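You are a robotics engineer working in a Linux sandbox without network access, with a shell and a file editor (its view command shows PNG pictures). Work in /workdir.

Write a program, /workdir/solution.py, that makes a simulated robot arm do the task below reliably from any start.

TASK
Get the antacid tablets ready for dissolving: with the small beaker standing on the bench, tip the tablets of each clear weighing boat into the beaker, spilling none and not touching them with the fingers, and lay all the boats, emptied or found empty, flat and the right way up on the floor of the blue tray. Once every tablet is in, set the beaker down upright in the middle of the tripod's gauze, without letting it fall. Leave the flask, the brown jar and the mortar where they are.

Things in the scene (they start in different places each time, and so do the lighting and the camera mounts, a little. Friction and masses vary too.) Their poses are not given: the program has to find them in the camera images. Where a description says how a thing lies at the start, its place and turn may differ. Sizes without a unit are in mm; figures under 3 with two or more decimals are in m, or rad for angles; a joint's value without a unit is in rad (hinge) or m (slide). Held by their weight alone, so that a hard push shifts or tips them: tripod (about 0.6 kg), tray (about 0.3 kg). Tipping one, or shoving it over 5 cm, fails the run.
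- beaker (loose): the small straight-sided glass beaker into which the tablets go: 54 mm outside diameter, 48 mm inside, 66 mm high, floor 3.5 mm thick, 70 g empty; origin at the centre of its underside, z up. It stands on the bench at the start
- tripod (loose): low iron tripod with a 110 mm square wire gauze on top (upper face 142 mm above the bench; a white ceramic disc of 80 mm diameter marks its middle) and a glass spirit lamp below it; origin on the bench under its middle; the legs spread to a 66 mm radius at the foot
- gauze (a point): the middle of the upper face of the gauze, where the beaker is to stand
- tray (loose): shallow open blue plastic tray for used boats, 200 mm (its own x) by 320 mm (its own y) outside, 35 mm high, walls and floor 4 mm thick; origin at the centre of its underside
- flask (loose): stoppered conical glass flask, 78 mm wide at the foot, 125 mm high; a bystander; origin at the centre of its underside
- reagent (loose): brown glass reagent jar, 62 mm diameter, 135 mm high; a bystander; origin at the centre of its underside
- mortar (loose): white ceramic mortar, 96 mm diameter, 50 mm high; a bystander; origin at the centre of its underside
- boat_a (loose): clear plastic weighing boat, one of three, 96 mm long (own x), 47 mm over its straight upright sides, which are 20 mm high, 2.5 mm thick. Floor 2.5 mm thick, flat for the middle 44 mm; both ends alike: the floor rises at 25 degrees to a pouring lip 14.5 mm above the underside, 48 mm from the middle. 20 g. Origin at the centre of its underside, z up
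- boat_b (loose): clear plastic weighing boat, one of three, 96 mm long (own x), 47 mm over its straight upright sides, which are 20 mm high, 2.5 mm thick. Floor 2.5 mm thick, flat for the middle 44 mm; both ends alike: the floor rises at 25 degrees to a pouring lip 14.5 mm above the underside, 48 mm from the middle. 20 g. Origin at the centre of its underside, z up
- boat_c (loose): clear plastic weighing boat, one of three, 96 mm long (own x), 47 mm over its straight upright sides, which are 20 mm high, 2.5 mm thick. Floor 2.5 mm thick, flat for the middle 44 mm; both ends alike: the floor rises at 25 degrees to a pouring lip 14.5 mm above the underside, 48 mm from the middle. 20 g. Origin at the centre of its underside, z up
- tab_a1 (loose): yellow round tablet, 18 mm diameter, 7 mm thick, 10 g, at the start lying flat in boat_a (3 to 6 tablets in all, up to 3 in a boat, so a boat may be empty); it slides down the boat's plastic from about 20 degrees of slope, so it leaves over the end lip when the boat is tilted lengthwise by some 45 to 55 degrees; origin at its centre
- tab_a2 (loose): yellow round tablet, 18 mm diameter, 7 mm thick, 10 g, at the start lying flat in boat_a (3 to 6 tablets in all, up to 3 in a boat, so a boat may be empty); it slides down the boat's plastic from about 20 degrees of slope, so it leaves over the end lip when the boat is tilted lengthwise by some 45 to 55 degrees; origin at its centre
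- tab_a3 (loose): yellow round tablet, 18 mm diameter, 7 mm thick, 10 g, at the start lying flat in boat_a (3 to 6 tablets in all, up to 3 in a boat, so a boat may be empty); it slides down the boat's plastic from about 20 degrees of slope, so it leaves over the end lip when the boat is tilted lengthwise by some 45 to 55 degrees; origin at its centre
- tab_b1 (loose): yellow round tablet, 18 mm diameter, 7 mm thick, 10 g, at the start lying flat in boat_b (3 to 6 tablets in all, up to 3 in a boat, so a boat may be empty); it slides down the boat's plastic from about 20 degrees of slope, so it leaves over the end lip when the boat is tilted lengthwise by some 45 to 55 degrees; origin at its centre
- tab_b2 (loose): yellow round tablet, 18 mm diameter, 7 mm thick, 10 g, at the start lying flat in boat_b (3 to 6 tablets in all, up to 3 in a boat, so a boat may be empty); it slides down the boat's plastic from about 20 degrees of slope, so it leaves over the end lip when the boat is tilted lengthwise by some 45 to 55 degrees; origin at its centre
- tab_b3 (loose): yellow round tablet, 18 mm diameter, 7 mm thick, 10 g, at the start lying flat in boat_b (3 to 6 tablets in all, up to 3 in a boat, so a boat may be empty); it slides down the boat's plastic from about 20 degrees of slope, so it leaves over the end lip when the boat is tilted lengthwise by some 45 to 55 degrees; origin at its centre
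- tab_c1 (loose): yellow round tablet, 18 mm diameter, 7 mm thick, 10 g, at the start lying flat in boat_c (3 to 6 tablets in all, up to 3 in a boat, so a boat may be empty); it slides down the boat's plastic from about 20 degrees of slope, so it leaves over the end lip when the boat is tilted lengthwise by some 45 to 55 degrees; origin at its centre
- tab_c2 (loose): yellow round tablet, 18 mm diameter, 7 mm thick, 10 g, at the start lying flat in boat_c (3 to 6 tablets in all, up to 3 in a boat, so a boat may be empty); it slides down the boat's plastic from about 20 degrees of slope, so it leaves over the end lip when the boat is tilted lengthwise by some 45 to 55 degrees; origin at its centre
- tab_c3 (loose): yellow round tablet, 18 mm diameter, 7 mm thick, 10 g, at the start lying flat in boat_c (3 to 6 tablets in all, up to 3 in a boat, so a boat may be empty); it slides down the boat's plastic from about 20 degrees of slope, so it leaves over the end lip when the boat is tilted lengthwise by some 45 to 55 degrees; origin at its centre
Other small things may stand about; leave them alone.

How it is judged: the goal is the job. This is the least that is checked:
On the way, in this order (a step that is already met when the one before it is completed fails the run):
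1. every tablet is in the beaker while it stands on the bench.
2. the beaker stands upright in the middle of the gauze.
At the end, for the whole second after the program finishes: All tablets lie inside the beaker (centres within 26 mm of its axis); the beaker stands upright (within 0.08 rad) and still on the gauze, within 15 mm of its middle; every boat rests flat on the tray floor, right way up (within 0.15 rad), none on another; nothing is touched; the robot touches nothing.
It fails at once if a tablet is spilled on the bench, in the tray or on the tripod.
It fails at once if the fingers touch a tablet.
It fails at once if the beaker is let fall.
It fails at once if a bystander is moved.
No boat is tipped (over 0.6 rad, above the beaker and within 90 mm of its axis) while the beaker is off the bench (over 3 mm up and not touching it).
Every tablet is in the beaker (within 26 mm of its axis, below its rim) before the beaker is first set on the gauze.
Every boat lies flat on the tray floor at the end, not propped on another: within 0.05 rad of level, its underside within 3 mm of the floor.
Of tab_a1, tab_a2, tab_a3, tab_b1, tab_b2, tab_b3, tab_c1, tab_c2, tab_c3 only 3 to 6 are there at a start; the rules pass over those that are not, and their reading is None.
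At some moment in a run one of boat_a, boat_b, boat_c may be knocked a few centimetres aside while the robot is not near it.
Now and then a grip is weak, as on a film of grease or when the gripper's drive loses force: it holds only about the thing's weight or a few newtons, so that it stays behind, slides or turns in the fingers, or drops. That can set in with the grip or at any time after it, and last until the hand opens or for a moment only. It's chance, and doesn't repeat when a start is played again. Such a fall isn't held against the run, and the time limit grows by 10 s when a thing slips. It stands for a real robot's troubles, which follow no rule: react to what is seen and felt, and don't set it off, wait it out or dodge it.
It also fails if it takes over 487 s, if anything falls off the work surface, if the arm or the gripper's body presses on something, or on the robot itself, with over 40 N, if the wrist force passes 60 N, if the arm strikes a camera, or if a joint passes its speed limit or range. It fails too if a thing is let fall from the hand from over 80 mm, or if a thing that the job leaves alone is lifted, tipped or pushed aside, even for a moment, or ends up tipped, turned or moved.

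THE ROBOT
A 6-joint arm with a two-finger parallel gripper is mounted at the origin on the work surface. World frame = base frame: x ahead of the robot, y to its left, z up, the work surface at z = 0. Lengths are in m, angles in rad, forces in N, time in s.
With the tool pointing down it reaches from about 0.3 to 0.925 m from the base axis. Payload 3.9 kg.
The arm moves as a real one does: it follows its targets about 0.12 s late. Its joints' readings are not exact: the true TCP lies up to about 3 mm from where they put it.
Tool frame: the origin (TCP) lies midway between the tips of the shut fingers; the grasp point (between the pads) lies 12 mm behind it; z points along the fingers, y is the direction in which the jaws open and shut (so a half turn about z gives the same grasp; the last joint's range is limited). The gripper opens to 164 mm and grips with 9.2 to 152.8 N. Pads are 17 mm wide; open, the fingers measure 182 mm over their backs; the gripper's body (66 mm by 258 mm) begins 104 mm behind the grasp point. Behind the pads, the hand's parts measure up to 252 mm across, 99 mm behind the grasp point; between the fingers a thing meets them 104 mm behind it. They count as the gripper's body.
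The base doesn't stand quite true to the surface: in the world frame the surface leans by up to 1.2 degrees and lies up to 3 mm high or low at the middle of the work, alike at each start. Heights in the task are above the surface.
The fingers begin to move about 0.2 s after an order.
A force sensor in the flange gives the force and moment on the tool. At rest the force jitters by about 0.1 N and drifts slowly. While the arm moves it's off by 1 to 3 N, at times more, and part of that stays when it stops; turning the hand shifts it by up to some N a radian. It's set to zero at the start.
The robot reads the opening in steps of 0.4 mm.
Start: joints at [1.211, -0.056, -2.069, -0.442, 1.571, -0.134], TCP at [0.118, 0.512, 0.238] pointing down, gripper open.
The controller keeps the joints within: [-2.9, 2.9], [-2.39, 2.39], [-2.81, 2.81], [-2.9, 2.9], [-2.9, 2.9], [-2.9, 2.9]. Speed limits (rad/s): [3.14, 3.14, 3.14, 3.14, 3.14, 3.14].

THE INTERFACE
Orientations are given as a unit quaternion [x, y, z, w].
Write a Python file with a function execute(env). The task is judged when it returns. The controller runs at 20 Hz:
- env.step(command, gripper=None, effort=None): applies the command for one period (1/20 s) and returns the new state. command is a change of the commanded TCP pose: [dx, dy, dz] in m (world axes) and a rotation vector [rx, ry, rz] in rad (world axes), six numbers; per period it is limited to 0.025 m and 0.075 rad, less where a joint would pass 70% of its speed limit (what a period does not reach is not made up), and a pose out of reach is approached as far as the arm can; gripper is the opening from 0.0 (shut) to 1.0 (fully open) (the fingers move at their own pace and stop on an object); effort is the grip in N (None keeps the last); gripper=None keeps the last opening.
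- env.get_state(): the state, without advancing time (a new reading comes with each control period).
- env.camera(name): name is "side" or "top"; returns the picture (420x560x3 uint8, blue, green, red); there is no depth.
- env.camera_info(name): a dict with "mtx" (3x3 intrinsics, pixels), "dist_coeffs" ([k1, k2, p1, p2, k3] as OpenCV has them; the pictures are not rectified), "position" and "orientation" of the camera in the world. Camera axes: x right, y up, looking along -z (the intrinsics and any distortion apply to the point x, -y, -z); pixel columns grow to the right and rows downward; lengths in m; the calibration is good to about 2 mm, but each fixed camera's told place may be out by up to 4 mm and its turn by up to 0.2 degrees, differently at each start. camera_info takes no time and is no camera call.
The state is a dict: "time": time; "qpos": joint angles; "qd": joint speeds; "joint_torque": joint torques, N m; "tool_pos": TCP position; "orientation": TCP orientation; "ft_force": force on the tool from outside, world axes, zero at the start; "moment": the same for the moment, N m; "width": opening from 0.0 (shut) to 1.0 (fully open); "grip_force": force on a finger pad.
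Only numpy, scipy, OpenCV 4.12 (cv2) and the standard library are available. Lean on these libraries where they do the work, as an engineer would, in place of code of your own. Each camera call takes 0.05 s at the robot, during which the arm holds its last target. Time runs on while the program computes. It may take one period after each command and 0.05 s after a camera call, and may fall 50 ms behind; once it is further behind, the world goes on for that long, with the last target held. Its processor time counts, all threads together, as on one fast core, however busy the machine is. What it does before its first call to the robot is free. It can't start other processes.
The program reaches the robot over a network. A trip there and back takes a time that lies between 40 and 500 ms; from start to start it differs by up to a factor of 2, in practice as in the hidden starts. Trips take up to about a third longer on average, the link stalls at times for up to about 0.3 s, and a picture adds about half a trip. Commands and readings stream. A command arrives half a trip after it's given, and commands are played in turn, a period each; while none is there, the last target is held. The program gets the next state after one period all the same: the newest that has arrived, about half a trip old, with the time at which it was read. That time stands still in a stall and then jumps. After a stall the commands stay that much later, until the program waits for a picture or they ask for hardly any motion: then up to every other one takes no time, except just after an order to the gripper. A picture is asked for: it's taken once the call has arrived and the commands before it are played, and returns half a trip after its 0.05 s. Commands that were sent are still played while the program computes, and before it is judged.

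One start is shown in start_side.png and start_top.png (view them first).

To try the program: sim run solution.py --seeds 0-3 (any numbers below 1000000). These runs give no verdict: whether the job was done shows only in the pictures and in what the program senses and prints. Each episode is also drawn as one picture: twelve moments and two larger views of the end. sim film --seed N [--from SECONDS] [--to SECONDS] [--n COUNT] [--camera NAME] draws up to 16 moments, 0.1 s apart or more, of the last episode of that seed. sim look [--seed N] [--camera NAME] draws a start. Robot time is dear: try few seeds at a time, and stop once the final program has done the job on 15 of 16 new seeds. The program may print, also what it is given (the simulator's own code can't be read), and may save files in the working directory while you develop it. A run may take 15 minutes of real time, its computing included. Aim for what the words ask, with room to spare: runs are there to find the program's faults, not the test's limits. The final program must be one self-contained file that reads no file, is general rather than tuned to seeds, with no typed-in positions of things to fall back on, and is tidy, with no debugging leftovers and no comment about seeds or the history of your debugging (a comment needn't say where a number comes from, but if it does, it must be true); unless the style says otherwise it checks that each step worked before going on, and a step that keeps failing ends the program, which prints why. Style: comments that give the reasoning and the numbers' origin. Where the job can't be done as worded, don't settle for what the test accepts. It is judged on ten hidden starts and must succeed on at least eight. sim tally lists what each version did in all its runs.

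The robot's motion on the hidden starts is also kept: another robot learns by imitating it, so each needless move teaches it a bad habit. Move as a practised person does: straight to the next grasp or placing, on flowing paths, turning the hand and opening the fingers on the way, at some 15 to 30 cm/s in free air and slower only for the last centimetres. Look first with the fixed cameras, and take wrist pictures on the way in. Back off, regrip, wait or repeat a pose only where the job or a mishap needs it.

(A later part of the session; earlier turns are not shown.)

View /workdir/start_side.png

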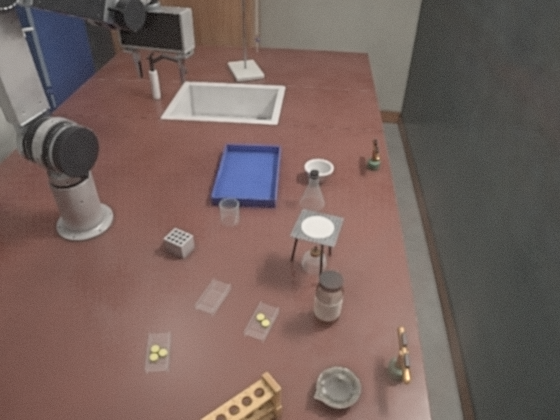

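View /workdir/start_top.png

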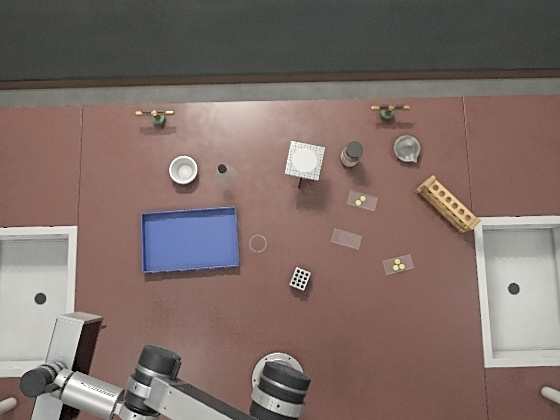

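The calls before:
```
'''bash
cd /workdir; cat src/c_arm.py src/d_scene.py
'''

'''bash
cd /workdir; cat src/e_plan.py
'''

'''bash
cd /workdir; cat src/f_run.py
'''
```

```text

# ---------------------------------------------------------------- the arm's shape

# Link lengths, fitted to logged joint angles and TCP poses (an exact fit).
SHOULDER_HEIGHT, SIDE_OFFSET = 0.2735, 0.0702
UPPER_ARM, FOREARM, WRIST_LINK, TOOL_LENGTH = 0.423, 0.3556, 0.2226, 0.3053
JOINT_RANGE = np.array([2.9, 2.39, 2.81, 2.9, 2.9, 2.9]) - 0.05


def tool_axes(poses):
    """Rotation matrices of hand poses."""
    cy, sy, cp, sp = (f(poses[:, i]) for i in (3, 4) for f in (np.cos, np.sin))
    rows = [[cy * cp, sy, cy * sp], [sy * cp, -cy, sy * sp], [sp, 0 * sp, -cp]]
    return np.array(rows).transpose(2, 0, 1)


def unit(vectors):
    return vectors / np.linalg.norm(vectors, axis=-1, keepdims=True)


def solve_arm(poses):
    """Joint angles (NaN out of reach) and the links' frames, in the start's posture.

    Joints 2 to 4 are parallel, so the wrist's centre fixes joint 1, and the wrist
    link lies square to both their axis and the tool.
    """
    to_world = BENCH_TURN.as_matrix()
    axes = to_world @ tool_axes(poses)
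    wrist = poses[:, :3] @ to_world.T + BENCH_ORIGIN - TOOL_LENGTH * axes[..., 2]
    dot = lambda a, b: (a * b).sum(-1)
    with np.errstate(invalid="ignore"):
        q1 = np.arctan2(wrist[:, 1], wrist[:, 0]) - np.arcsin(SIDE_OFFSET / np.hypot(*wrist.T[:2]))
        ahead = at_height(heading(q1).T, 0.0)
        up = np.array([0.0, 0.0, 1.0])
        left = at_height(heading(q1 + np.pi / 2).T, 0.0)
        link = unit(np.cross(axes[..., 2], left))
        joint4 = wrist - WRIST_LINK * link
        out, rise = dot(joint4, ahead), joint4[:, 2] - SHOULDER_HEIGHT
        bend = np.arccos((out ** 2 + rise ** 2 - UPPER_ARM ** 2 - FOREARM ** 2)
                         / (2 * UPPER_ARM * FOREARM))
        q5 = np.arccos(-dot(axes[..., 2], left))
    q2 = np.arctan2(out, rise) - np.arctan2(FOREARM * np.sin(bend), UPPER_ARM + FOREARM * np.cos(bend))
    q4 = wrap(np.arctan2(dot(link, ahead), link[:, 2]) - q2 - bend)
    q6 = np.arctan2(-dot(link, axes[..., 1]), dot(link, axes[..., 0]))

    def frame(origin, along):
        return ((origin - BENCH_ORIGIN) @ to_world,
                to_world.T @ np.stack([np.cross(left, along), left, along], -1))

    upper, fore = (np.sin(a)[:, None] * ahead + np.cos(a)[:, None] * up for a in (q2, q2 + bend))
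    shoulder = SHOULDER_HEIGHT * up + SIDE_OFFSET * left
    frames = dict(tool=(poses[:, :3], tool_axes(poses)), upper=frame(shoulder, upper),
                  fore=frame(joint4, fore), link=frame(joint4, link))
    return np.stack([q1, q2, -bend, q4, q5, q6], 1), frames


# Boxes round the parts: frame, lowest and highest corner. The hand is as the task
# describes it; the rest was matched to pictures of the arm.
ARM_BOXES = [
    ("tool", (-0.033, -0.129, -0.265), (0.033, 0.129, -0.111)),  # hand's body
    ("tool", (-0.040, -0.040, -0.375), (0.040, 0.040, -0.265)),  # flange and joint 6
    ("link", (-0.040, -0.040, 0.0), (0.040, 0.040, WRIST_LINK)),
    ("link", (-0.052, -0.165, -0.052), (0.052, 0.035, 0.052)),  # joint 4's housing
    ("fore", (-0.040, -0.115, -FOREARM), (0.040, -0.040, 0.0)),
    ("upper", (-0.070, -0.110, UPPER_ARM - 0.07), (0.070, 0.100, UPPER_ARM + 0.07)),  # elbow
]


def finger_boxes(opening):
    boxes = []
    for half_width, thickness, z in ((0.0085, 0.009, (-0.055, 0)), (0.013, 0.016, (-0.111, -0.055))):
        for y in (opening / 2, -opening / 2 - thickness):
            boxes.append(("tool", (-half_width, y, z[0]), (half_width, y + thickness, z[1])))
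    return boxes


def place_boxes(frames, boxes):
    """Each box as (middles, axes, half size), with a middle and axes for every pose."""
    placed = []
    for frame, low, high in boxes:
        if isinstance(frame, str):
            origin, axes = frames[frame]
        else:  # a held thing's own origin and axes, in the tool frame
            origin, axes = frames["tool"]
            origin, axes = origin + axes @ frame[0], axes @ frame[1]
        placed.append((origin + axes @ np.add(low, high) / 2, axes, np.subtract(high, low) / 2))
    return placed


def clearance(poses, boxes, obstacles, reach=0.02):
    """For each pose, the least gap (up to reach) to the obstacle points; -1 if it can't be held."""
    joints, frames = solve_arm(poses)
    usable = (np.abs(joints) < JOINT_RANGE).all(1) & (np.sin(joints[:, 4]) > 0.3)
    gap = np.where(usable, reach, -1.0)
    if not usable.any():
        return gap
    ceiling = obstacles[:, 2].max()
    for index, (middle, axes, half) in enumerate(place_boxes(frames, ARM_BOXES + boxes)):
        extent = np.abs(axes) @ half
        low, high = middle - extent - reach, middle + extent + reach
        if index < len(ARM_BOXES):  # only the fingers and their load may come near the bench
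            gap = np.fmin(gap, middle[:, 2] - extent[:, 2] - 0.01)
        rows = np.flatnonzero((gap > 0) & (low[:, 2] < ceiling))
        for first in range(0, len(rows), 12):  # in small batches, so that few points are near
            batch = rows[first:first + 12]
            near = cv2.inRange(obstacles[None], low[batch].min(0), high[batch].max(0))[0]
            if near.any():
                local = (obstacles[near > 0] - middle[batch, None]) @ axes[batch]
                x, y, z = np.abs(local).transpose(2, 0, 1)
                if half[0] == half[1]:  # a square box stands for a round part
                    x, y = np.sqrt(x * x + y * y), 0.0
                squared = sum(np.maximum(v - h, 0) ** 2 for v, h in zip((x, y, z), half))
                gap[batch] = np.minimum(gap[batch], np.sqrt(squared.min(1)))
    return gap


def in_view(camera, poses, points, boxes=()):
    """For each pose, whether the arm leaves all the points (its own, or common ones) in view."""
    points = np.broadcast_to(points, (len(poses), *np.shape(points)[-2:]))
    seen = np.ones(len(poses), bool)
    for middle, axes, half in place_boxes(solve_arm(poses)[1], ARM_BOXES + list(boxes)):
        start, ray = (points - middle[:, None]) @ axes, (camera.position - points) @ axes + 1e-9
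        first, second = (-half - start) / ray, (half - start) / ray
        enter, leave = np.minimum(first, second).max(2), np.maximum(first, second).min(2)
        seen &= (leave < np.maximum(enter, 0)).all(1)
    return seen


def box_corners(pose, boxes):
    """The eight corners of each of the arm's boxes and the given ones."""
    signs = np.array(list(itertools.product((-1, 1), repeat=3)))
    placed = place_boxes(solve_arm(pose[None])[1], ARM_BOXES + boxes)
    return [middle[0] + signs * half @ axes[0].T for middle, axes, half in placed]

# ---------------------------------------------------------------- what is where

def upright_points(xy, radii, heights):
    """Points on a round thing, its radius running linearly between those given."""
    levels = np.linspace(heights[0], heights[-1], int((heights[-1] - heights[0]) / 0.012) + 2)
    ring = circle(int(2 * np.pi * max(radii) / 0.009) + 1)
    return np.vstack([at_height(xy + np.interp(z, heights, radii) * ring, z) for z in levels])


class Scene:
    """The places of all things, from a first top and side picture and kept up to date."""

    def __init__(self, top, top_image, side, side_image, arm_pose):
        self.top, self.side = top, side
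        self.in_hand = None  # or "boat" or "beaker"
        self.beaker_on_gauze = False
        self.lost = []  # boats as last seen, which have since gone from there
        align_on_base(top, top_image)
        self.tray = find_tray(top, top_image)
        self.gauze = find_gauze(top, top_image)
        bench_image = self.blanked(top_image)
        self.beaker = find_beaker(top, bench_image)
        if self.beaker is None:
            raise Failure("the beaker is not in the top picture")
        self.beaker = fit_beaker(top, bench_image, self.beaker)
        self.outline_offset = track_beaker(top, bench_image, self.beaker)[0] - self.beaker
        self.fixed = self.tall_things(top_image, side_image)
        self.boats = self.free_standing(find_boats(top, bench_image, self.tray))[:3]
        if len(self.boats) < 3:
            raise Failure(f"only {len(self.boats)} of the three boats are in the top picture")
        clutter = find_clutter(top, top_image, side, side_image, self.explained(arm_pose))
        base = upright_points(np.zeros(2), [0.086, 0.06, 0.06], [0, 0.04, TALLEST])
        self.fixed = np.vstack([self.fixed, clutter, base])
        self.align_side(side_image)

    def blanked(self, image, shapes=()):
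        """A top picture with NaN where the gauze, or other convex shapes, hide the bench."""
        corners = self.gauze.xy + turn(outline(np.full(2, GAUZE_HALF), 1)[0], self.gauze.yaw)
        image = image.copy()
        for shape in (at_height(corners, GAUZE_HEIGHT), *shapes):
            pixels = np.rint(self.top.project(shape)).astype(np.int32)
            cv2.fillConvexPoly(image, cv2.convexHull(pixels), (np.nan,) * 3)
        return image

    def tall_things(self, top_image, side_image):
        """Points on the tray's rim, the tripod and its lamp, the jar and the flask."""
        tray, gauze = self.tray, self.gauze
        rims = [at_height(tray.xy + turn(outline(half, 0.008)[0], tray.yaw), z) for half, z in
                ((TRAY_HALF, TRAY_HEIGHT), (TRAY_HALF - TRAY_WALL, TRAY_HEIGHT),
                 (TRAY_HALF - TRAY_WALL, 0.018))]
        squares = [at_height(gauze.xy + turn(outline(np.full(2, half), 0.008)[0], gauze.yaw), z)
                   for half in (GAUZE_HALF, 0.035, 0.015) for z in (GAUZE_HEIGHT, 0.134)]
        legs = tripod_legs(gauze, find_leg_yaw(self.side, side_image, gauze),
                           np.arange(0, GAUZE_HEIGHT, 0.008)).reshape(-1, 3)
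        legs = [legs + offset for offset in at_height(0.004 * circle(4), 0.0)]
        lamp = upright_points(gauze.xy, [0.04, 0.04, 0.015], [0, 0.05, 0.1])
        jars = [upright_points(xy, [0.031, 0.031, 0.028, 0], [0, 0.11, 0.135, 0.136])
                for xy in find_caps(self.top, top_image, 0.026, 0.135, 0.3)[:1]]
        flasks = [upright_points(xy, [0.039, 0.015, 0.015], [0, 0.09, 0.125])
                  for xy in find_caps(self.top, top_image, 0.013, 0.125, 0.9)]
        return np.vstack(rims + squares + legs + [lamp] + jars + flasks)

    def free_standing(self, boats):
        """Without the false boats that are really part of a known thing."""
        tall = self.fixed[self.fixed[:, 2] > 0.05, :2]
        return [b for b in boats if np.linalg.norm(tall - b.xy, axis=1).min() > 0.03
                and np.linalg.norm(self.beaker - b.xy) > 0.03]

    def explained(self, arm_pose):
        """The map cells that the top camera sees as a known thing or as the arm."""
        shapes = box_corners(arm_pose, finger_boxes(FULL_OPENING))
        shapes += [boat.points(1) for boat in self.boats]
        shapes.append(upright_points(self.beaker, [BEAKER_RADIUS] * 2, [0, BEAKER_HEIGHT]))
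        shapes.append(at_height(self.tray.xy + turn(outline(TRAY_HALF, 1)[0], self.tray.yaw), 0.03))
        shapes.append(self.fixed[np.linalg.norm(self.fixed[:, :2] - self.gauze.xy, axis=1) < 0.079])

        def cells(points):
            on_bench = self.top.back_project(self.top.project(points), 0.0)
            return np.rint((on_bench - MAP_XY[0, 0]) / MAP_STEP).astype(np.int32)[:, ::-1].copy()

        mask = np.zeros(MAP_XY.shape[:2], np.uint8)
        for shape in shapes:
            cv2.fillConvexPoly(mask, cv2.convexHull(cells(shape)), 1)
        cv2.polylines(mask, list(cells(self.fixed)[:, None]), True, 1, 3)
        return ndimage.binary_dilation(mask, iterations=4)

    def tablets_in_side(self, image, middle):
        """Where the side camera sees the tablets that are thought to be at a 3-D point."""
        return find_yellow(self.side, image, middle[:2], 0.0, (0.03, 0.04), middle[2])

    def align_side(self, image):
        """Shift the side camera so that it sees the tablets where the top camera does."""
        shifts = []
        for boat in self.boats:
            if boat.loaded:
                seen = self.tablets_in_side(image, at_height(boat.load, TABLET_SEEN))
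                shifts += [] if seen is None else [seen - boat.load]
        if shifts:
            self.side.position[:2] -= np.median(shifts, 0)

    def obstacles(self, without=None, beaker=True):
        parts = [self.fixed] + [b.points(0.008) for b in self.boats + self.lost if b is not without]
        if beaker:
            xy, z = (self.gauze.xy, GAUZE_HEIGHT) if self.beaker_on_gauze else (self.beaker, 0.0)
            parts.append(upright_points(xy, [BEAKER_RADIUS] * 2, [z, z + BEAKER_HEIGHT]))
        return np.vstack(parts)

    def beaker_outline(self):
        return np.vstack([at_height(self.beaker + 0.03 * circle(8), z) for z in (0, BEAKER_HEIGHT)])

    def pick(self, boat):
        self.boats.remove(boat)
        self.in_hand = "boat"

    def put(self, boat):
        self.boats.append(boat)
        self.in_hand = None

    def update(self, image, arm_pose, boxes):
        """Re-find the boats in view, and search for any that have gone from their places."""
        def visible(boat):
            return in_view(self.top, arm_pose[None], boat.points(0.03, 0.004), boxes)[0]

        for boat in list(filter(visible, self.boats)):
            found = fit_boat(self.top, image, np.r_[boat.xy, boat.yaw], self.tray)
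            print('   refit', boat.xy.round(2), found and (((found.xy - boat.xy) * 1e3).round(1), round(float(found.quality), 2), found.loaded))
            if found is None:
                self.boats.remove(boat)
                self.lost.append(boat)
            elif not boat.quality or boat.gap_to(found) > 0.003:  # else the earlier fit stands
                vars(boat).update(vars(found))
        missing = 3 - len(self.boats) - (self.in_hand == "boat")
        if missing:
            others = [b for b in self.free_standing(find_boats(self.top, image, self.tray))
                      if visible(b) and all(np.linalg.norm(b.xy - k.xy) > 0.04 for k in self.boats)]
            self.boats += others[:missing]
            missing -= len(others[:missing])
        if not missing:
            self.lost = []

    def update_beaker(self, image, arm_pose, boxes):
        """Follow the beaker, which falling tablets nudge by a few mm; returns whether it is accounted for."""
        if not in_view(self.top, arm_pose[None], self.beaker_outline(), boxes)[0]:
            return True
        xy, quality = track_beaker(self.top, image, self.beaker + self.outline_offset)
        print('  beaker refit', ((xy - self.outline_offset - self.beaker) * 1e3).round(1), round(float(quality), 2))
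        if quality < 0.6:
            xy = find_beaker(self.top, image, near=(self.beaker, 0.3))
            if xy is None:
                return False
            xy, _ = track_beaker(self.top, image, xy)
        self.beaker = xy - self.outline_offset
        return True
```

```text

# ---------------------------------------------------------------- planning

CRUISE, CREEP = 0.27, 0.07  # m/s in free air, and in the last centimetres
TURN_RATE = 1.1  # rad/s
JOINT_RATE = 1.6  # rad/s; above 2.2 the controller drops part of a command
# Speed changes are spread over 0.55 s, which keeps the acceleration near 1 m/s^2;
# tablets that slide from 20 degrees of slope stay put up to 3.5 m/s^2.
BLEND = np.hanning(13)[1:-1] / np.hanning(13).sum()
UP = np.array([0.0, 0.0, 1.0])
LEAST_GAP, GOOD_GAP = 0.006, 0.018  # what must stay free round the arm, and what should
FINGER_GAP = 0.0045  # between the fingers and the bench; the arm's readings are good to 3 mm
SET_DOWN_GAP = 0.0007  # under a boat as it is let go
OPEN_AFTER = 0.05  # the fingers take their next opening this far from where they let go
BEAKER_OPENING = 0.08

POUR_TILT = np.radians(66)  # tablets leave by 55 degrees; the rest allows for more friction
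POUR_RATE = 0.45  # rad/s, at which tablets leave the lip at no more than about 0.25 m/s
LIP_SETBACK = 0.012  # they then pass the rim some 5 to 14 mm beyond the lip


@dataclass
class Grip:
    """How the hand holds a boat. The boat's x axis points to the end that pours."""
    sign: int  # +1 if the hand's yaw is the boat's heading, -1 if it is the reverse
    lean: float  # of the hand, back from that end
    shift: float  # of the pads along the boat, from its middle
    opening: float  # of the jaws on the way in
    endwise: bool = False  # held by its ends instead, with x across it; no good for pouring

    @property
    def half(self):
        return BOAT_HALF[::-1] if self.endwise else BOAT_HALF

    @property
    def release_opening(self):
        return 2 * self.half[1] + 0.017

    @property
    def tip(self):
        """The TCP in the boat's frame, with the pads' lowest corner just off the bench."""
        return np.array([self.shift + 0.008 * np.sin(self.lean), 0,
                         FINGER_GAP + 0.0085 * abs(np.sin(self.lean))])

    def boat_axes(self, yaw, tilt=0.0):
        (cy, sy), (ct, st) = self.sign * heading(yaw), heading(tilt)
        return np.array([[cy * ct, -sy, cy * st], [sy * ct, cy, sy * st], [-st, 0, ct]])

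    def pose(self, at, yaw, tilt=0.0, point=(0, 0, 0)):
        """The hand pose that brings a point of the boat to a place, nose down by tilt."""
        tip = at + self.boat_axes(yaw, tilt) @ (self.tip - point)
        return np.r_[tip, yaw, self.sign * (self.lean - tilt)]

    def carried(self, pose, point):
        """Where a point of the level boat is when the hand is at a pose."""
        return pose[:3] + (np.asarray(point) - self.tip) @ self.boat_axes(pose[3]).T

    def boxes(self):
        """The shut fingers and the boat between them."""
        return holding_boxes(self.pose(np.zeros(3), 0.0), np.zeros(3), self.half, BOAT_HEIGHT)


def holding_boxes(pose, foot, half, height):
    """Boxes for the fingers and for a thing that stands at foot while the hand is at pose."""
    axes = tool_axes(pose[None])[0].T
    level = Rotation.from_euler("z", pose[3]).as_matrix()
    fixed_to_tool = axes @ (foot - pose[:3]), axes @ level
    return finger_boxes(2 * half[1]) + [(fixed_to_tool, (*-half, 0), (*half, height))]


def timed(poses, speeds, rates=TURN_RATE):
    """One pose per period along straight legs, each at its own speed and turning rate."""
    def resampled(poses, spans):
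        times = np.r_[0, np.cumsum(spans + 1e-6)]
        ticks = np.linspace(0, times[-1], int(np.ceil(times[-1] / PERIOD - 0.01)) + 1)
        return np.stack([np.interp(ticks, times, column) for column in poses.T], 1)

    poses = np.array(poses)
    legs = np.diff(poses, axis=0)
    path = resampled(poses, np.maximum(np.linalg.norm(legs[:, :3], axis=1) / speeds,
                                       np.linalg.norm(legs[:, 3:], axis=1) / rates))
    joint_steps = np.abs(wrap(np.diff(solve_arm(path)[0], axis=0))).max(1)
    return resampled(path, np.fmax(joint_steps / JOINT_RATE, PERIOD))


def blended(path):
    """The path with its corners rounded, starting and ending at rest."""
    half = len(BLEND) // 2
    return ndimage.convolve1d(np.pad(path, ((half, half), (0, 0)), "edge"), BLEND, 0, mode="nearest")


def moved(pose, shift):
    return pose + np.r_[shift, np.zeros(5 - len(shift))]


def straight_exits(pose, length):
    """Poses straight above one, and straight back along its fingers; itself if length is 0."""
    if not length:
        return pose[None]
    back = -tool_axes(pose[None])[0, :, 2]
    return np.array([moved(pose, s * direction) for direction in [UP] + [back] * int(back[2] < 0.99)
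                     for s in (0.55 * length, length, length + 0.04, length + 0.1)])


def via_poses(start, goal):
    """Likely places to pass through: near either end, and on arches between them."""
    near = [moved(end, [*(reach * direction), rise]) for end in (start, goal)
            for direction in circle(8) for reach, rise in ((0.06, 0.04), (0.13, 0.05), (0.06, 0.12))]
    arches = []
    for share, rise, bow in itertools.product((0.25, 0.5, 0.75), (0.03, 0.08, 0.15),
                                              (0, -0.07, 0.07)):
        pose = start + share * (goal - start)
        pose[2] = max(start[2], goal[2]) * 0.5 + pose[2] * 0.5 + rise
        radius = np.hypot(*pose[:2])  # the arm can't come close to its base
        pose[:2] *= (max(radius, 0.46) + bow) / radius
        arches += [pose, pose * [1, 1, 1, 1, 0]]
    return np.array(near + arches)


def plan_route(start, goal, boxes, obstacles, leave=0.05, arrive=0.05, first_boxes=None):
    """The quickest clear way from start to goal as timed poses, or None.

    It leaves and arrives in a straight line some centimetres long. The search is
    a lazy roadmap: only legs that lie on the best way so far are checked.
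    first_boxes are the fingers as they are until they have left the start.
    """
    outs, ins = straight_exits(start, leave), straight_exits(goal, arrive)
    nodes = np.vstack([start, goal, outs, ins, via_poses(start, goal)])

    def gaps(poses):
        gap = clearance(poses, boxes, obstacles)
        early = np.linalg.norm(poses[:, :3] - start[:3], axis=1) < OPEN_AFTER
        if first_boxes and early.any():
            gap[early] = clearance(poses[early], first_boxes, obstacles)
        return gap

    end_gaps = gaps(nodes[:2]) - 0.002
    if end_gaps[1] < 0.001:
        return None

    def has_room(poses, wanted, slack=0.0):
        """Near a tight end the room there is enough; further off, more is asked."""
        from_ends = np.linalg.norm(poses[:, None, :3] - nodes[:2, :3], axis=2)
        needed = np.minimum((end_gaps + 0.15 * np.maximum(from_ends - 0.05, 0)).min(1), wanted)
        return gaps(poses) > np.maximum(needed - slack, 0.002)

    apart = nodes[:, None] - nodes
    travel, turning = np.linalg.norm(apart[..., :3], axis=2), np.linalg.norm(apart[..., 3:], axis=2)
    seconds = np.hypot(travel / CRUISE, turning / TURN_RATE) + 0.1  # each corner costs a little
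    high = 5 * np.maximum(nodes[:, 2] - max(start[2], goal[2], 0.15), 0)  # loads are kept low
    seconds += high + high[:, None]
    seconds[:2], seconds[:, :2] = np.inf, np.inf
    for end, first, ways in ((0, 2, outs), (1, 2 + len(outs), ins)):
        rows = first + np.arange(len(ways))
        short_cut = 0.4 * (travel[end, rows] < (leave, arrive)[end] - 1e-6)  # only if need be
        seconds[end, rows] = seconds[rows, end] = travel[end, rows] / CRUISE + 0.1 + short_cut

    def doubt(pose, checked):
        """Seconds added to the unchecked legs that pass near a blocked pose."""
        offsets = (nodes - pose) * [1, 1, 1, 0.08, 0.15]
        dots = offsets @ offsets.T
        own = np.diag(dots)[:, None]
        lengths = own + own.T - 2 * dots + 1e-12
        share = np.clip((own - dots) / lengths, 0, 1)
        extra = 0.5 * np.exp(-(own - 2 * share * (own - dots) + share ** 2 * lengths) / 0.025 ** 2)
        for leg in checked:
            extra[leg] = extra[leg[::-1]] = 0
        return extra

    for wanted in (GOOD_GAP, LEAST_GAP + 0.002):
        cost = np.where(has_room(nodes, wanted)[:, None], seconds, np.inf)
        cost, checked = np.maximum(cost, cost.T), set()
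        for _ in range(80):
            before = csgraph.dijkstra(cost, indices=1, return_predecessors=True)[1]
            if before[0] < 0:
                break
            way = [0]
            while way[-1] != 1:
                way.append(before[way[-1]])
            for i, j in zip(way, way[1:]):
                if (i, j) not in checked:
                    count = int((travel[i, j] + 0.2 * turning[i, j]) / 0.015) + 2
                    leg = np.linspace(nodes[i], nodes[j], count)
                    blocked = leg[~has_room(leg, wanted)]
                    if len(blocked):
                        cost[i, j] = cost[j, i] = np.inf
                        cost += doubt(blocked[len(blocked) // 2], checked)
                        break
                    checked.add((i, j))
            else:
                path = timed_route(nodes[way], leave, arrive)
                rounded = blended(path)
                fits = has_room(rounded, wanted, 0.4 * wanted)
                if fits.all():
                    return path
                # Rounding cut a corner too fine, so that corner is given up.
                misses = np.linalg.norm(nodes[way[1:-1], :3] - rounded[~fits][0, :3], axis=1)
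                corner = way[1 + misses.argmin()]
                cost[corner], cost[:, corner] = np.inf, np.inf
    return None


def plan_reach(scene, hand, goal, opening, **ends):
    """A route for the empty hand, whose fingers go to an opening on the way."""
    leave = 0.05 if hand.pose[2] < 0.04 or hand.letting_go else 0  # no need to rise in free air
    return plan_route(hand.pose, goal, finger_boxes(opening), scene.obstacles(), leave,
                      first_boxes=finger_boxes(hand.opening), **ends)


def timed_route(poses, leave, arrive):
    """At cruising speed, but gently for the first and last 15 mm where it touches something."""
    poses, speeds = list(poses), [CRUISE] * (len(poses) - 1)
    if leave:
        poses.insert(1, moved(poses[0], 0.012 * unit((poses[1] - poses[0])[:3])))
        speeds[:1] = [1.3 * CREEP, 0.2]
    if arrive:
        poses.insert(-1, moved(poses[-1], 0.015 * unit((poses[-2] - poses[-1])[:3])))
        speeds[-1:] = [0.18, CREEP]
    return timed(poses, np.array(speeds))


def hand_yaws(yaw, step, xy):
    """yaw plus the multiples of step that the last joint can reach over a place."""
    yaws = wrap(yaw, step) + step * np.arange(-round(5 / step), round(5 / step) + 1)
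    return yaws[np.abs(yaws - np.arctan2(xy[1], xy[0])) < 2.9]


def tightness(gap):
    """The cost of little room, on the same scale as radians turned."""
    return np.where(gap < LEAST_GAP, np.inf, 150 * np.maximum(0.016 - gap, 0))


def pour_pose(scene, grip, yaw, tilt):
    """The boat turns about its lowest front corners, just above the beaker's rim.

    Those corners pass outside the rim, so the walls clear it by some 6 mm. The
    level boat waits higher and further back, clear of the rim in the top picture;
    the lip is in place by 22 degrees,
    before any tablet can reach it.
    """
    ahead = grip.boat_axes(yaw)[:2, 0]
    slant = (scene.beaker - scene.top.position[:2]) @ ahead / scene.top.position[2]
    waiting = BEAKER_RADIUS + 0.012 + max(0.1 * slant, 0.035 * slant)  # 0.1 above foot, 0.035 above rim
    lip = np.interp(np.degrees(tilt), [0, 22], [waiting, LIP_SETBACK])
    gap = np.interp(np.degrees(tilt), [0, 22, 40], [0.02, 0.007, 0.003])
    corner = at_height(scene.beaker - (lip + LIP_HEIGHT * np.sin(tilt)) * ahead, BEAKER_HEIGHT + gap)
    return grip.pose(corner, yaw, tilt, (BOAT_HALF[0], 0, 0))


def pour_poses(scene, grip, yaw, count=13):
    return np.array([pour_pose(scene, grip, yaw, tilt) for tilt in np.linspace(0, POUR_TILT, count)])


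def front_in_view(scene, grip, poses):
    """For each pose, whether the top camera sees the front of the held boat."""
    front = at_height(outline((0.014, 0.022), 1)[0] + [0.04, 0], LIP_HEIGHT)
    return in_view(scene.top, poses, np.array([grip.carried(pose, front) for pose in poses]))


def plan_pour(scene, grip, boat, yaw_now):
    """(cost, hand yaw) of the best side to pour from."""
    yaws = hand_yaws(0.0, np.radians(15), scene.beaker)
    ready = np.array([pour_pose(scene, grip, yaw, 0.0) for yaw in yaws])
    obstacles, boxes = scene.obstacles(without=boat, beaker=False), grip.boxes()
    cost = np.abs(yaws - yaw_now) + 4 * ~front_in_view(scene, grip, ready)
    cost += tightness(clearance(ready, boxes, obstacles) - 0.004)
    best = np.inf, None
    for index in np.argsort(cost):
        if cost[index] < best[0]:
            gap = clearance(pour_poses(scene, grip, yaws[index], 6), boxes, obstacles).min()
            best = min(best, (cost[index] + tightness(gap - 0.004), yaws[index]), key=lambda o: o[0])
    return best


def plan_places(scene, grip, boat, start, anywhere=False):
    """(cost, hand pose) of the free places in the tray, best first.

    The boats go square to the tray, and into its corners or ends for choice,
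    which leaves room for the others. Once a boat has been knocked about in it,
    any gap may have to do.
    """
    tray = scene.tray
    poses, cost = [], []
    xs, ys = (-0.04, 0, 0.04), (-0.09, -0.07, -0.03, 0, 0.03, 0.07, 0.09)
    if anywhere:
        xs, ys = np.linspace(-0.044, 0.044, 5), np.linspace(-0.104, 0.104, 17)
    for x, y in itertools.product(xs, ys):
        spot = at_height(tray.xy + turn([x, y], tray.yaw), TRAY_WALL + SET_DOWN_GAP)
        for yaw in hand_yaws(tray.yaw, np.pi / 2, spot):
            lengthwise = (abs(np.sin(yaw - tray.yaw)) > 0.5) != grip.endwise
            poses.append(grip.pose(spot, yaw))
            cost.append(1.2 * (abs(y) < 0.08) + (3.0 * (x == 0) if lengthwise else 0.3 * (x != 0)))
    poses = np.array(poses)
    cost += np.abs(poses[:, 3] - start[3]) + 2 * np.linalg.norm(poses[:, :2] - start[:2], axis=1)
    boxes = grip.boxes() + finger_boxes(grip.release_opening)
    cost += tightness(clearance(poses, boxes, scene.obstacles(without=boat)) - 0.002)
    for other in scene.boats:  # it may be knocked a little while the arm hides it
        if other.done:
            cost += 30 * (0.035 - clearance(poses, boxes, other.points(0.008), 0.035))
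    places = [(cost[i], poses[i]) for i in np.argsort(cost) if np.isfinite(cost[i])]
    return places if places or anywhere else plan_places(scene, grip, boat, start, anywhere=True)


def plan_grips(scene, boat, start, endwise=False):
    """(cost, grip, hand pose) of the ways to take a boat, best first.

    Leaning back by 35 degrees shows the load to the top camera and halves the
    hand's lean when pouring. Other leans and grips off the middle get the wide
    hand past the tripod and the jar.
    """
    liked = np.radians(35 if boat.loaded and not endwise else 0)
    shifts = (0,) if endwise else (0, -0.012, -0.024, 0.012)
    options = []
    for sign, lean, shift, yaw in itertools.product(
            (1, -1), np.radians([0, 12, 24, 35, 43, 50, 57]), shifts,
            hand_yaws(boat.yaw + endwise * np.pi / 2, np.pi, boat.xy)):
        # The tablets are some 40% of the weight; pads over the balance point bear no torque.
        balance = 0.4 * sign * (boat.load - boat.xy) @ heading(yaw) if boat.loaded else 0.0
        grip = Grip(sign, lean, shift + balance, 0.0, endwise)
        cost = 1.5 * abs(lean - liked) + 50 * abs(shift) + 0.3 * abs(yaw - start[3])
        options.append((cost, grip, grip.pose(at_height(boat.xy, boat.floor), yaw)))
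    poses = np.array([option[2] for option in options])
    obstacles = scene.obstacles(without=boat)
    # Wide jaws forgive an error in the boat's place; narrow ones fit between neighbours.
    openings = 2 * grip.half[1] + np.array([0.025, 0.015])
    extra = np.array([tightness(clearance(poses, finger_boxes(opening), obstacles)) + 0.7 * i
                      for i, opening in enumerate(openings)])
    options = [(cost + more.min(), replace(grip, opening=openings[more.argmin()]), pose)
               for (cost, grip, pose), more in zip(options, extra.T) if np.isfinite(more.min())]
    return sorted(options, key=lambda option: option[0])


def plan_move_out(scene, boat, hand):
    """For a boat that can't be taken across: (grip by its ends, route to it, route to open bench)."""
    obstacles = scene.obstacles(without=boat)
    spots = MAP_XY[::7, ::7].reshape(-1, 2)
    spots = spots[(np.abs(np.hypot(*spots.T) - 0.54) < 0.1)
                  & (np.abs(scene.tray.local(spots)) > TRAY_HALF).any(1)]
    for high, room in ((0.0, 0.075), (0.08, 0.16)):  # for the fingers, and for the hand's body
        spots = spots[KDTree(obstacles[obstacles[:, 2] > high, :2]).query(spots)[0] > room]
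    distance = np.linalg.norm(spots - boat.xy, axis=1)
    spots = spots[np.argsort(distance)][np.sort(distance) > 0.04]
    for _, grip, pose in plan_grips(scene, boat, hand.pose, endwise=True)[:6]:
        goals = np.array([moved(pose, np.r_[spot - boat.xy, SET_DOWN_GAP - boat.floor])
                          for spot in spots]).reshape(-1, 5)
        goals = goals[clearance(goals, finger_boxes(grip.opening), obstacles) > GOOD_GAP]
        carry = plan_route(pose, goals[0], grip.boxes(), obstacles) if len(goals) else None
        if carry is not None:
            route = plan_reach(scene, hand, pose, grip.opening)
            if route is not None:
                return grip, route, carry
    return None


def plan_boat(scene, boat, hand):
    """(grip, route to the boat, route on to the beaker if loaded), or None if it is boxed in."""
    plans, pours, places = [], {}, {}
    grips = plan_grips(scene, boat, hand.pose)
    if not grips and not boat.loaded:
        grips = plan_grips(scene, boat, hand.pose, endwise=True)
    for cost, grip, pose in grips:
        if len(plans) >= 5:
            break
        key = grip.sign, grip.lean, pose[3]  # the shift hardly matters once the boat is up
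        if key in places:
            continue
        pour_cost, yaw = plan_pour(scene, grip, boat, pose[3]) if boat.loaded else (0, pose[3])
        places[key] = np.isfinite(pour_cost) and plan_places(scene, grip, boat, np.r_[pose[:3], yaw, 0])
        if places[key]:
            plans.append((cost + pour_cost + 0.5 * places[key][0][0], grip, pose, yaw))
    for _, grip, pose, yaw in sorted(plans, key=lambda plan: plan[0]):
        route = plan_reach(scene, hand, pose, grip.opening)
        if route is not None and not boat.loaded:
            return grip, route, None
        if route is not None:
            carry = plan_route(pose, pour_pose(scene, grip, yaw, 0.0), grip.boxes(),
                               scene.obstacles(without=boat), arrive=0)
            if carry is not None:
                return grip, route, carry
    return None


def plan_beaker(scene, hand):
    """(route to the beaker, route on with it to just above the gauze)."""
    depth = 0.024  # of the fingertips below the rim: the whole pad, and the hand above the gauze
    options = []
    for yaw, pitch in itertools.product(hand_yaws(0.0, np.radians(15), scene.beaker),
                                        np.radians([0, 15, -15, 30, -30, 45, -45])):
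        tip = scene.beaker + 0.01 * np.sin(pitch) * heading(yaw)
        options.append(np.r_[tip, BEAKER_HEIGHT - depth, yaw, pitch])
    poses = np.array(options)
    others = scene.obstacles(beaker=False)
    cost = 0.6 * np.abs(poses[:, 3] - hand.pose[3]) + 2 * np.abs(poses[:, 4])
    cost += tightness(clearance(poses, finger_boxes(BEAKER_OPENING), others) - 0.002)
    for pose in poses[np.argsort(cost)[:min(12, np.isfinite(cost).sum())]]:
        boxes = holding_boxes(pose, at_height(scene.beaker, 0.0), np.full(2, BEAKER_RADIUS), BEAKER_HEIGHT)
        above = moved(pose, np.r_[scene.gauze.xy - scene.beaker, GAUZE_HEIGHT + 0.006])
        carry = plan_route(pose, above, boxes, others)
        if carry is not None:
            route = plan_reach(scene, hand, pose, BEAKER_OPENING)
            if route is not None:
                return route, np.vstack([carry, moved(above, [0, 0, -0.002]), moved(above, [0, 0, -0.004])])
    raise Failure("there is no clear way to take the beaker to the gauze")
```

```text

# ---------------------------------------------------------------- moving

# Either grip holds its load some ten times over, yet lets it slide before a
# touchdown could press hard: the arm is stiff (30 N/mm) and reports 0.5 s late.
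BOAT_FORCE, BEAKER_FORCE = 14.0, 16.0


class Robot:
    """Streams hand poses to the arm and watches the grip."""

    def __init__(self, env):
        self.env = env
        self.state = env.get_state()
        self.position = np.array(self.state["tool_pos"])
        self.rotation = Rotation.from_quat(self.state["orientation"])
        x_axis = (BENCH_TURN.inv() * self.rotation).apply([1, 0, 0])
        self.pose = np.r_[BENCH_TURN.inv().apply(self.position - BENCH_ORIGIN),
                          np.arctan2(x_axis[1], x_axis[0]), 0.0]
        # The hand starts square to the base, not the bench; that is eased out.
        self.trim = (self.rotation * self.world(self.pose)[1].inv()).as_rotvec()
        self.velocity = np.zeros(5)
        self.opening = FULL_OPENING
        self.force = 0.0
        self.held_width = None  # while it holds something
        self.letting_go = None  # the width to wait for after an order to open

    @staticmethod
    def world(pose):
        return (BENCH_TURN.apply(pose[:3]) + BENCH_ORIGIN,
                BENCH_TURN * Rotation.from_matrix(tool_axes(pose[None])[0]))

    @property
    def width(self):
        return self.state["width"] * FULL_OPENING

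    def picture(self, name):
        image = self.env.camera(name).astype(np.float32)
        self.state = self.env.get_state()
        return image

    def step(self, pose=None, opening=None, force=None):
        pose = self.pose if pose is None else pose
        self.trim *= 0.85
        position, rotation = self.world(pose)
        rotation = Rotation.from_rotvec(self.trim) * rotation
        command = np.r_[position - self.position, (rotation * self.rotation.inv()).as_rotvec()]
        if opening is not None:
            self.opening = opening
            opening /= FULL_OPENING
        self.state = self.env.step(command, gripper=opening, effort=force)
        self.velocity = pose - self.pose
        self.pose, self.position, self.rotation = pose, position, rotation

    def wait(self, seconds, until=lambda: False):
        for _ in range(round(seconds / PERIOD)):
            if until():
                return True
            self.step()
        return until()

    def brake(self):
        for _ in range(4):
            self.step(self.pose + 0.6 * self.velocity)

    @property
    def grip_is_weak(self):
        return self.state["grip_force"] < 0.25 * self.force

    def check_grip(self):
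        """Fingers that lose their load close further."""
        if self.held_width and self.width < self.held_width - 0.004:
            self.brake()
            self.held_width = None
            raise Mishap("the load slipped out of the fingers")

    def follow(self, path, opening=None, halt=lambda: False):
        """Move along timed poses, setting the opening once clear of where the hand was.

        Returns None, or the poses passed so far if halt() came true on the way.
        """
        if self.letting_go and not self.wait(2.0, lambda: self.width > self.letting_go):
            raise Failure("the fingers do not open")
        self.letting_go = None
        path = blended(path)
        for index, pose in enumerate(path):
            clear = np.linalg.norm(pose[:3] - path[0, :3]) > OPEN_AFTER or index >= len(path) // 2
            self.step(pose, opening if clear and opening != self.opening else None)
            self.check_grip()
            if halt():
                self.brake()
                return path[:index + 1]
        return None

    def grasp(self, width, force):
        """Close the fingers on a thing of a known width."""
        # Ordered only a little narrower, they can't snap onto the tablets if the load gets away.
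        self.force, self.letting_go = force, None
        self.step(opening=width - 0.008, force=force)
        readings = {}

        def stopped():
            readings[self.state["time"]] = self.width
            recent = list(readings.values())[-3:]
            return len(recent) == 3 and np.ptp(recent) < 0.0005 and self.width < width + 0.005

        self.wait(2.5, stopped)
        print(f"  grasp t={self.state['time']:.1f} w={self.width*1e3:.1f} F={self.state['grip_force']:.1f}")
        if abs(self.width - width) > 0.005:
            raise Mishap(f"the fingers closed to {self.width * 1000:.0f} mm, not {width * 1000:.0f}")
        self.held_width = self.width

    def pick_up(self, width, force, carry):
        """Grasp a thing and carry it along a path; if the grip fades early, set it down and regrip."""
        opening, start = self.opening, self.pose

        def fading():
            return self.grip_is_weak and np.linalg.norm(self.pose[:2] - start[:2]) < 0.04

        for _ in range(5):
            self.grasp(width, force)
            passed = self.follow(carry, halt=fading)
            if passed is None:
                return
            print(f"{self.state['time']:.0f} s: the grip is weak; taking hold again")
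            if self.pose[2] - start[2] > 0.008:  # it may be gone, with the news still on its way
                self.wait(0.7)
                self.check_grip()
            self.follow(timed([self.pose, *passed[::-3], start], 0.1))
            self.release(opening)
            self.wait(2.0, lambda: self.width > self.letting_go)
        raise Failure("the grip stays weak")

    def release(self, opening):
        """Order the fingers open; the next move waits for it, so planning can go on meanwhile."""
        self.held_width, self.letting_go = None, opening - 0.01
        self.step(opening=opening)

    def touch_down(self, travel):
        """Creep down until the load presses on its support, or by travel at most."""
        readings = []
        for _ in range(round(travel / 0.00015)):
            self.step(moved(self.pose, [0, 0, -0.00015]))
            readings.append(self.state["ft_force"][2])
            if readings[-1] > np.median(readings) + 3:
                break
        print('  touch', len(readings), np.round(readings[-6:], 1))


# ---------------------------------------------------------------- the job

class Job:
    MOST_MISHAPS = 4

    def __init__(self, env):
        self.robot = robot = Robot(env)
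        top, side = (Camera(env.camera_info(name)) for name in ("top", "side"))
        self.scene = Scene(top, robot.picture("top"), side, robot.picture("side"), robot.pose)
        self.moved_out = 0  # times a boat had to be moved into the open first
        self.last_picture = None
        self.looked_from = None  # where the hand stands, if it has not moved since a picture

    def run(self):
        scene, mishaps = self.scene, 0
        for _ in range(20):
            try:
                if not all(boat.done for boat in scene.boats):
                    self.do_a_boat()
                elif not scene.beaker_on_gauze:
                    self.do_the_beaker()
                else:
                    return
            except Mishap as mishap:
                mishaps += 1
                if mishaps > self.MOST_MISHAPS:
                    raise Failure(f"steps keep going wrong; last of all, {mishap}") from None
                print(f"{self.robot.state['time']:.0f} s: {mishap}; looking again")
                self.survey()
        raise Failure("the job is not getting on")

    def look(self, boxes):
        """Take a top picture and bring the boats up to date; returns it with the arm blanked."""
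        scene, pose = self.scene, self.robot.pose
        image = self.robot.picture("top")
        SAVE('top', image, pose)
        self.last_picture = image
        image = scene.blanked(image, box_corners(pose, boxes[:4]))
        scene.update(image, pose, boxes)
        self.looked_from = pose
        return image

    def stand_aside(self, spots):
        """Draw the empty hand to the nearest place from which it hides the fewest of some spots."""
        robot, scene = self.robot, self.scene
        poses = np.array([[*reach * heading(bearing), z, np.clip(robot.pose[3], bearing - 2.5, bearing + 2.5), 0]
                          for bearing in np.radians(np.arange(-80, 81, 5))
                          for reach in (0.44, 0.52, 0.6) for z in (0.13, 0.27) if z > robot.pose[2] - 0.03 or z > 0.2])
        hidden = sum(~in_view(scene.top, poses, spot, finger_boxes(0.066)) for spot in spots)
        cost = np.linalg.norm(poses[:, :3] - robot.pose[:3], axis=1) + hidden
        opening = max(robot.opening, 0.064)
        cost += tightness(clearance(poses, finger_boxes(opening), scene.obstacles()))
        for pose in poses[np.argsort(cost)[:3]]:
            path = plan_reach(scene, robot, pose, opening, arrive=0)
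            if path is not None:
                break
        else:  # hemmed in, by the old picture at least; back along the fingers is the way it came
            back = moved(robot.pose, -0.1 * tool_axes(robot.pose[None])[0, :, 2])
            path = timed([robot.pose, back, moved(back, [0, 0, 0.1]), pose], 0.2)
        robot.follow(path, opening)

    def survey(self):
        """After a mishap: let go, and stand aside until the top camera has found everything."""
        robot, scene = self.robot, self.scene
        if robot.state["grip_force"] > 0.2 or robot.width > robot.opening + 0.002:
            robot.release(robot.width + 0.015)
        spots = [b.points(0.05, 0.035) for b in scene.boats + scene.lost if not b.done]
        spots.append(scene.beaker_outline())
        if scene.in_hand:  # it fell somewhere along the last half second's way
            spots += [at_height(robot.pose[:2] + r * circle(12), 0.0) for r in (0.06, 0.15)]
        scene.in_hand = None
        # Failing that, the right half of the bench and then the left are uncovered.
        halves = [[at_height(0.55 * heading(side * b) + 0.15 * circle(8), 0.0)
                   for b in (0, 0.3, 0.6, 0.9)] for side in (-1, 1)]
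        for wanted in (spots, *halves):
            self.stand_aside(wanted)
            fingers = finger_boxes(robot.opening)
            image = self.look(fingers)
            if not scene.beaker_on_gauze and not scene.update_beaker(image, robot.pose, fingers):
                if not self.sees_beaker_on_gauze():
                    continue
                scene.beaker_on_gauze = True
            if len(scene.boats) == 3:
                return
        raise Failure("a boat or the beaker is no longer to be seen standing on the bench or tray")

    def choose_boat(self):
        """The boat nearest the beaker that can be taken, and the plan for it."""
        waiting = [boat for boat in self.scene.boats if not boat.done]
        waiting.sort(key=lambda boat: np.linalg.norm(boat.xy - self.scene.beaker))
        planners = [plan_boat] + [plan_move_out] * (self.moved_out < 3)
        for planner, boat in itertools.product(planners, waiting):
            plan = planner(self.scene, boat, self.robot)
            if plan:
                return boat, *plan
        raise Failure("there is no room for the hand at any of the remaining boats")

    def just_looked_near(self, pose):
        return self.looked_from is self.robot.pose and np.linalg.norm((pose - self.robot.pose)[:3]) < 0.12

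    def approach(self, boat, path, opening, carry):
        """Go in to a boat, stopping as late as a camera can still tell if it was knocked aside.

        Returns whether it is still there, in which case the fingers are round it.
        """
        robot, scene = self.robot, self.scene
        fingers = finger_boxes(opening)
        to_go = np.linalg.norm(path[:, :3] - path[-1, :3], axis=1)
        by_top = in_view(scene.top, path, boat.points(0.03, 0.006), fingers) & (to_go > 0.045)
        stop = by_top = np.flatnonzero(by_top).max(initial=0)
        if boat.loaded and not boat.floor and to_go[by_top] > 0.15:
            # The side camera sees tablets well enough for this, but not a bare boat.
            patch = at_height(boat.load + 0.03 * circle(8), TABLET_SEEN)
            by_side = in_view(scene.side, path, patch, fingers) & (to_go > 0.045) & (to_go < 0.12)
            stop = np.flatnonzero(by_side).max(initial=by_top)
        if self.just_looked_near(path[stop]):
            robot.follow(path, opening)
            return True
        robot.follow(path[:stop + 1], opening)
        before = replace(boat)
        print(f"  look at {to_go[stop]:.2f} m", 'top' if stop == by_top else 'side')
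        if stop == by_top:
            self.look(fingers)
            if len(scene.boats) < 3:
                raise Mishap("a boat is not where it was")
            if boat not in scene.boats or boat.gap_to(before) > 0.004:
                print(f"{robot.state['time']:.0f} s: the boat has moved; heading for its new place")
                return False
        else:
            seen = scene.tablets_in_side(robot.picture("side"), at_height(boat.load, TABLET_SEEN))
            print('  side check', None if seen is None else ((seen - boat.load) * 1e3).round(1))
            if seen is None or np.linalg.norm(seen - boat.load) > 0.005:
                raise Mishap("a boat is not where it was")
            # Boats get knocked in the tray too, and the arm may hide them from here on.
            if not all(in_view(scene.top, carry[-1:], b.points(0.03, 0.004))[0]
                       for b in scene.boats if b.done):
                self.look(fingers)
        if clearance(path[stop:], fingers, scene.obstacles(without=boat)).min() < 0.002:
            print(f"{robot.state['time']:.0f} s: another boat has moved into the way")
            return False
        robot.follow(path[stop:], opening)
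        return True

    def do_a_boat(self):
        robot, scene = self.robot, self.scene
        boat, grip, path, carry = self.choose_boat()
        pose = path[-1]
        print(f"t={robot.state['time']:.1f} boat {boat.xy.round(3)} loaded={boat.loaded} lean {np.degrees(grip.lean):.0f} shift {grip.shift:.3f} open {grip.opening:.3f} end {grip.endwise} yaw {pose[3]:.2f} pour {carry[-1, 3] if carry is not None else 0:.2f}")
        if boat.loaded and scene.beaker_on_gauze:
            raise Failure("a boat still holds tablets, and the beaker is already on the gauze")
        straight_to_tray = carry is None
        if not self.approach(boat, path, grip.opening, carry):
            return
        if straight_to_tray:
            carry = self.route_to_tray(boat, grip, pose, leave=0.05)
        scene.pick(boat)
        robot.pick_up(2 * grip.half[1], BOAT_FORCE, carry)
        if straight_to_tray:
            self.let_go(grip, TRAY_WALL)
        elif grip.endwise:
            self.let_go(grip, 0.0)
            self.moved_out += 1
            self.survey()
        else:
            self.lay_in_tray(boat, grip, pose, self.pour(boat, grip, pose))

    def let_go(self, grip, floor):
        """Open the fingers round a boat that has been set down, and note where it stands."""
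        pose = self.robot.pose
        self.robot.release(grip.release_opening)
        self.scene.put(Boat(grip.carried(pose, (0, 0, 0))[:2], pose[3] + grip.endwise * np.pi / 2, floor))

    def put_back(self, grip, grasp_pose, why):
        """Stand a badly held boat where it came from, to be taken afresh."""
        goal = moved(grasp_pose, [0, 0, SET_DOWN_GAP])
        path = plan_route(self.robot.pose, goal, grip.boxes(), self.scene.obstacles(), leave=0)
        if path is None:
            raise Failure(f"{why}, and there is no clear way to put it back")
        self.robot.follow(path)
        self.let_go(grip, 0.0)
        raise Mishap(why)

    def held_error(self, grip):
        """How far the held boat is seen from where the arm's readings put it; None if awry.

        The beaker is seen by the same camera, so correcting by this cancels the
        errors of the camera, the arm and the grasp alike.
        """
        robot, scene = self.robot, self.scene
        if not front_in_view(scene, grip, robot.pose[None])[0]:
            return np.zeros(2)
        robot.wait(0.1)  # the arm runs that much behind
        image = self.look(grip.boxes())
        robot.check_grip()
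        scene.update_beaker(image, robot.pose, grip.boxes())
        yaw = robot.pose[3] + (grip.sign < 0) * np.pi
        error = fit_held_boat(scene.top, image, grip.carried(robot.pose, (0, 0, 0)), yaw)
        # Camera and arm agree to about 4 mm; much more means that the boat has slid or turned.
        return error if error is not None and np.linalg.norm(error) < 0.009 else None

    def pour(self, boat, grip, grasp_pose):
        """Tip a boat that is held beside the beaker; returns the poses that level it again."""
        robot = self.robot
        error = self.held_error(grip)
        if error is None or robot.grip_is_weak:
            self.put_back(grip, grasp_pose, "the boat is not held well enough to pour")
        poses = moved(pour_poses(self.scene, grip, robot.pose[3]), -error)
        rates = np.r_[[1.6 * POUR_RATE] * 2, [POUR_RATE] * (len(poses) - 3)]  # at first nothing slides
        robot.follow(timed([robot.pose, *poses[1:]], 0.15, rates))
        robot.wait(0.25)  # the last tablet's slide
        return timed(poses[:1:-1], 0.2)

    def route_to_tray(self, boat, grip, start, leave):
        obstacles = self.scene.obstacles(without=boat)
        for _, goal in plan_places(self.scene, grip, boat, start)[:6]:
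            path = plan_route(start, goal, grip.boxes(), obstacles, leave)
            if path is not None:
                return path
        raise Failure("there is no clear way to a free place in the tray")

    def lay_in_tray(self, boat, grip, grasp_pose, levelling):
        """Level the boat and carry it on, stopping just above its place to see that it is empty."""
        robot, scene = self.robot, self.scene
        path = np.vstack([levelling[:-1], self.route_to_tray(boat, grip, levelling[-1], leave=0)])
        stop = np.flatnonzero(path[:, 2] > path[-1, 2] + 0.035)[-1]
        robot.follow(path[:stop + 1])
        image = self.look(grip.boxes())
        robot.check_grip()
        scene.update_beaker(image, robot.pose, grip.boxes())
        middle = grip.carried(robot.pose, (0, 0, TABLET_SEEN))
        if find_yellow(scene.top, image, middle[:2], robot.pose[3], TABLET_FIELD, middle[2]) is not None:
            self.put_back(grip, grasp_pose, "tablets have stayed in the boat")
        print('  left', DBG[-1])
        path = path[stop:]
        if clearance(path[-1:], grip.boxes(), scene.obstacles())[0] < LEAST_GAP:  # a boat has moved
            path = self.route_to_tray(boat, grip, robot.pose, leave=0)
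        robot.follow(path)
        self.let_go(grip, TRAY_WALL)

    def do_the_beaker(self):
        robot, scene = self.robot, self.scene
        path, carry = plan_beaker(scene, robot)
        print(f"t={robot.state['time']:.1f} beaker {path[-1].round(2)}")
        # On the way in, one picture should show the beaker, and the last boat in the tray too.
        fingers = finger_boxes(BEAKER_OPENING)
        shown = 2 * in_view(scene.top, path, scene.beaker_outline(), fingers)
        shown += sum(in_view(scene.top, path, b.points(0.03, 0.005), fingers) * (not b.quality)
                     for b in scene.boats)
        shown *= np.linalg.norm(path[:, :3] - path[-1, :3], axis=1) > 0.045
        stop = np.flatnonzero(shown == shown.max())[-1]
        print('  last look', shown.max())
        if shown.max() and not self.just_looked_near(path[stop]):
            robot.follow(path[:stop + 1], BEAKER_OPENING)
            path, before = path[stop:], scene.beaker
            image = self.look(fingers)
            if len(scene.boats) < 3 or not scene.update_beaker(image, robot.pose, fingers):
                raise Mishap("a boat or the beaker is not where it was")
            if np.linalg.norm(scene.beaker - before) > 0.001 or not all(boat.done for boat in scene.boats):
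                return  # to be planned afresh
        robot.follow(path, BEAKER_OPENING)
        scene.in_hand = "beaker"
        robot.pick_up(2 * BEAKER_RADIUS, BEAKER_FORCE, carry)
        robot.touch_down(0.0055)
        robot.release(BEAKER_OPENING)
        scene.in_hand, scene.beaker_on_gauze = None, True
        self.stand_aside([at_height(scene.gauze.xy + 0.04 * circle(8), GAUZE_HEIGHT)]
                         + [b.points(0.03, 0.005) for b in scene.boats if not b.quality])
        self.look(finger_boxes(robot.opening))
        if not self.sees_beaker_on_gauze():
            raise Failure("the beaker is not to be seen in the middle of the gauze")
        if len(scene.boats) < 3:
            raise Mishap("a boat is not where it was laid")

    def sees_beaker_on_gauze(self):
        """The glass hardly shows on the white disc, but its tablets do, within 15 mm of its axis."""
        xy = self.scene.gauze.xy
        seen = find_yellow(self.scene.top, self.last_picture, xy, 0.0, (0.04, 0.04), GAUZE_HEIGHT + 0.012)
        print('  on gauze', None if seen is None else ((seen - xy) * 1e3).round(1), DBG[-1])
        return seen is not None and np.linalg.norm(seen - xy) < 0.02


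def execute(env):
    try:
        Job(env).run()
        print("Done: the tablets are in the beaker, the beaker on the gauze, the boats in the tray.")
    except Failure as failure:
        print(f"Stopped: {failure}.")


def SAVE(*a): pass
```

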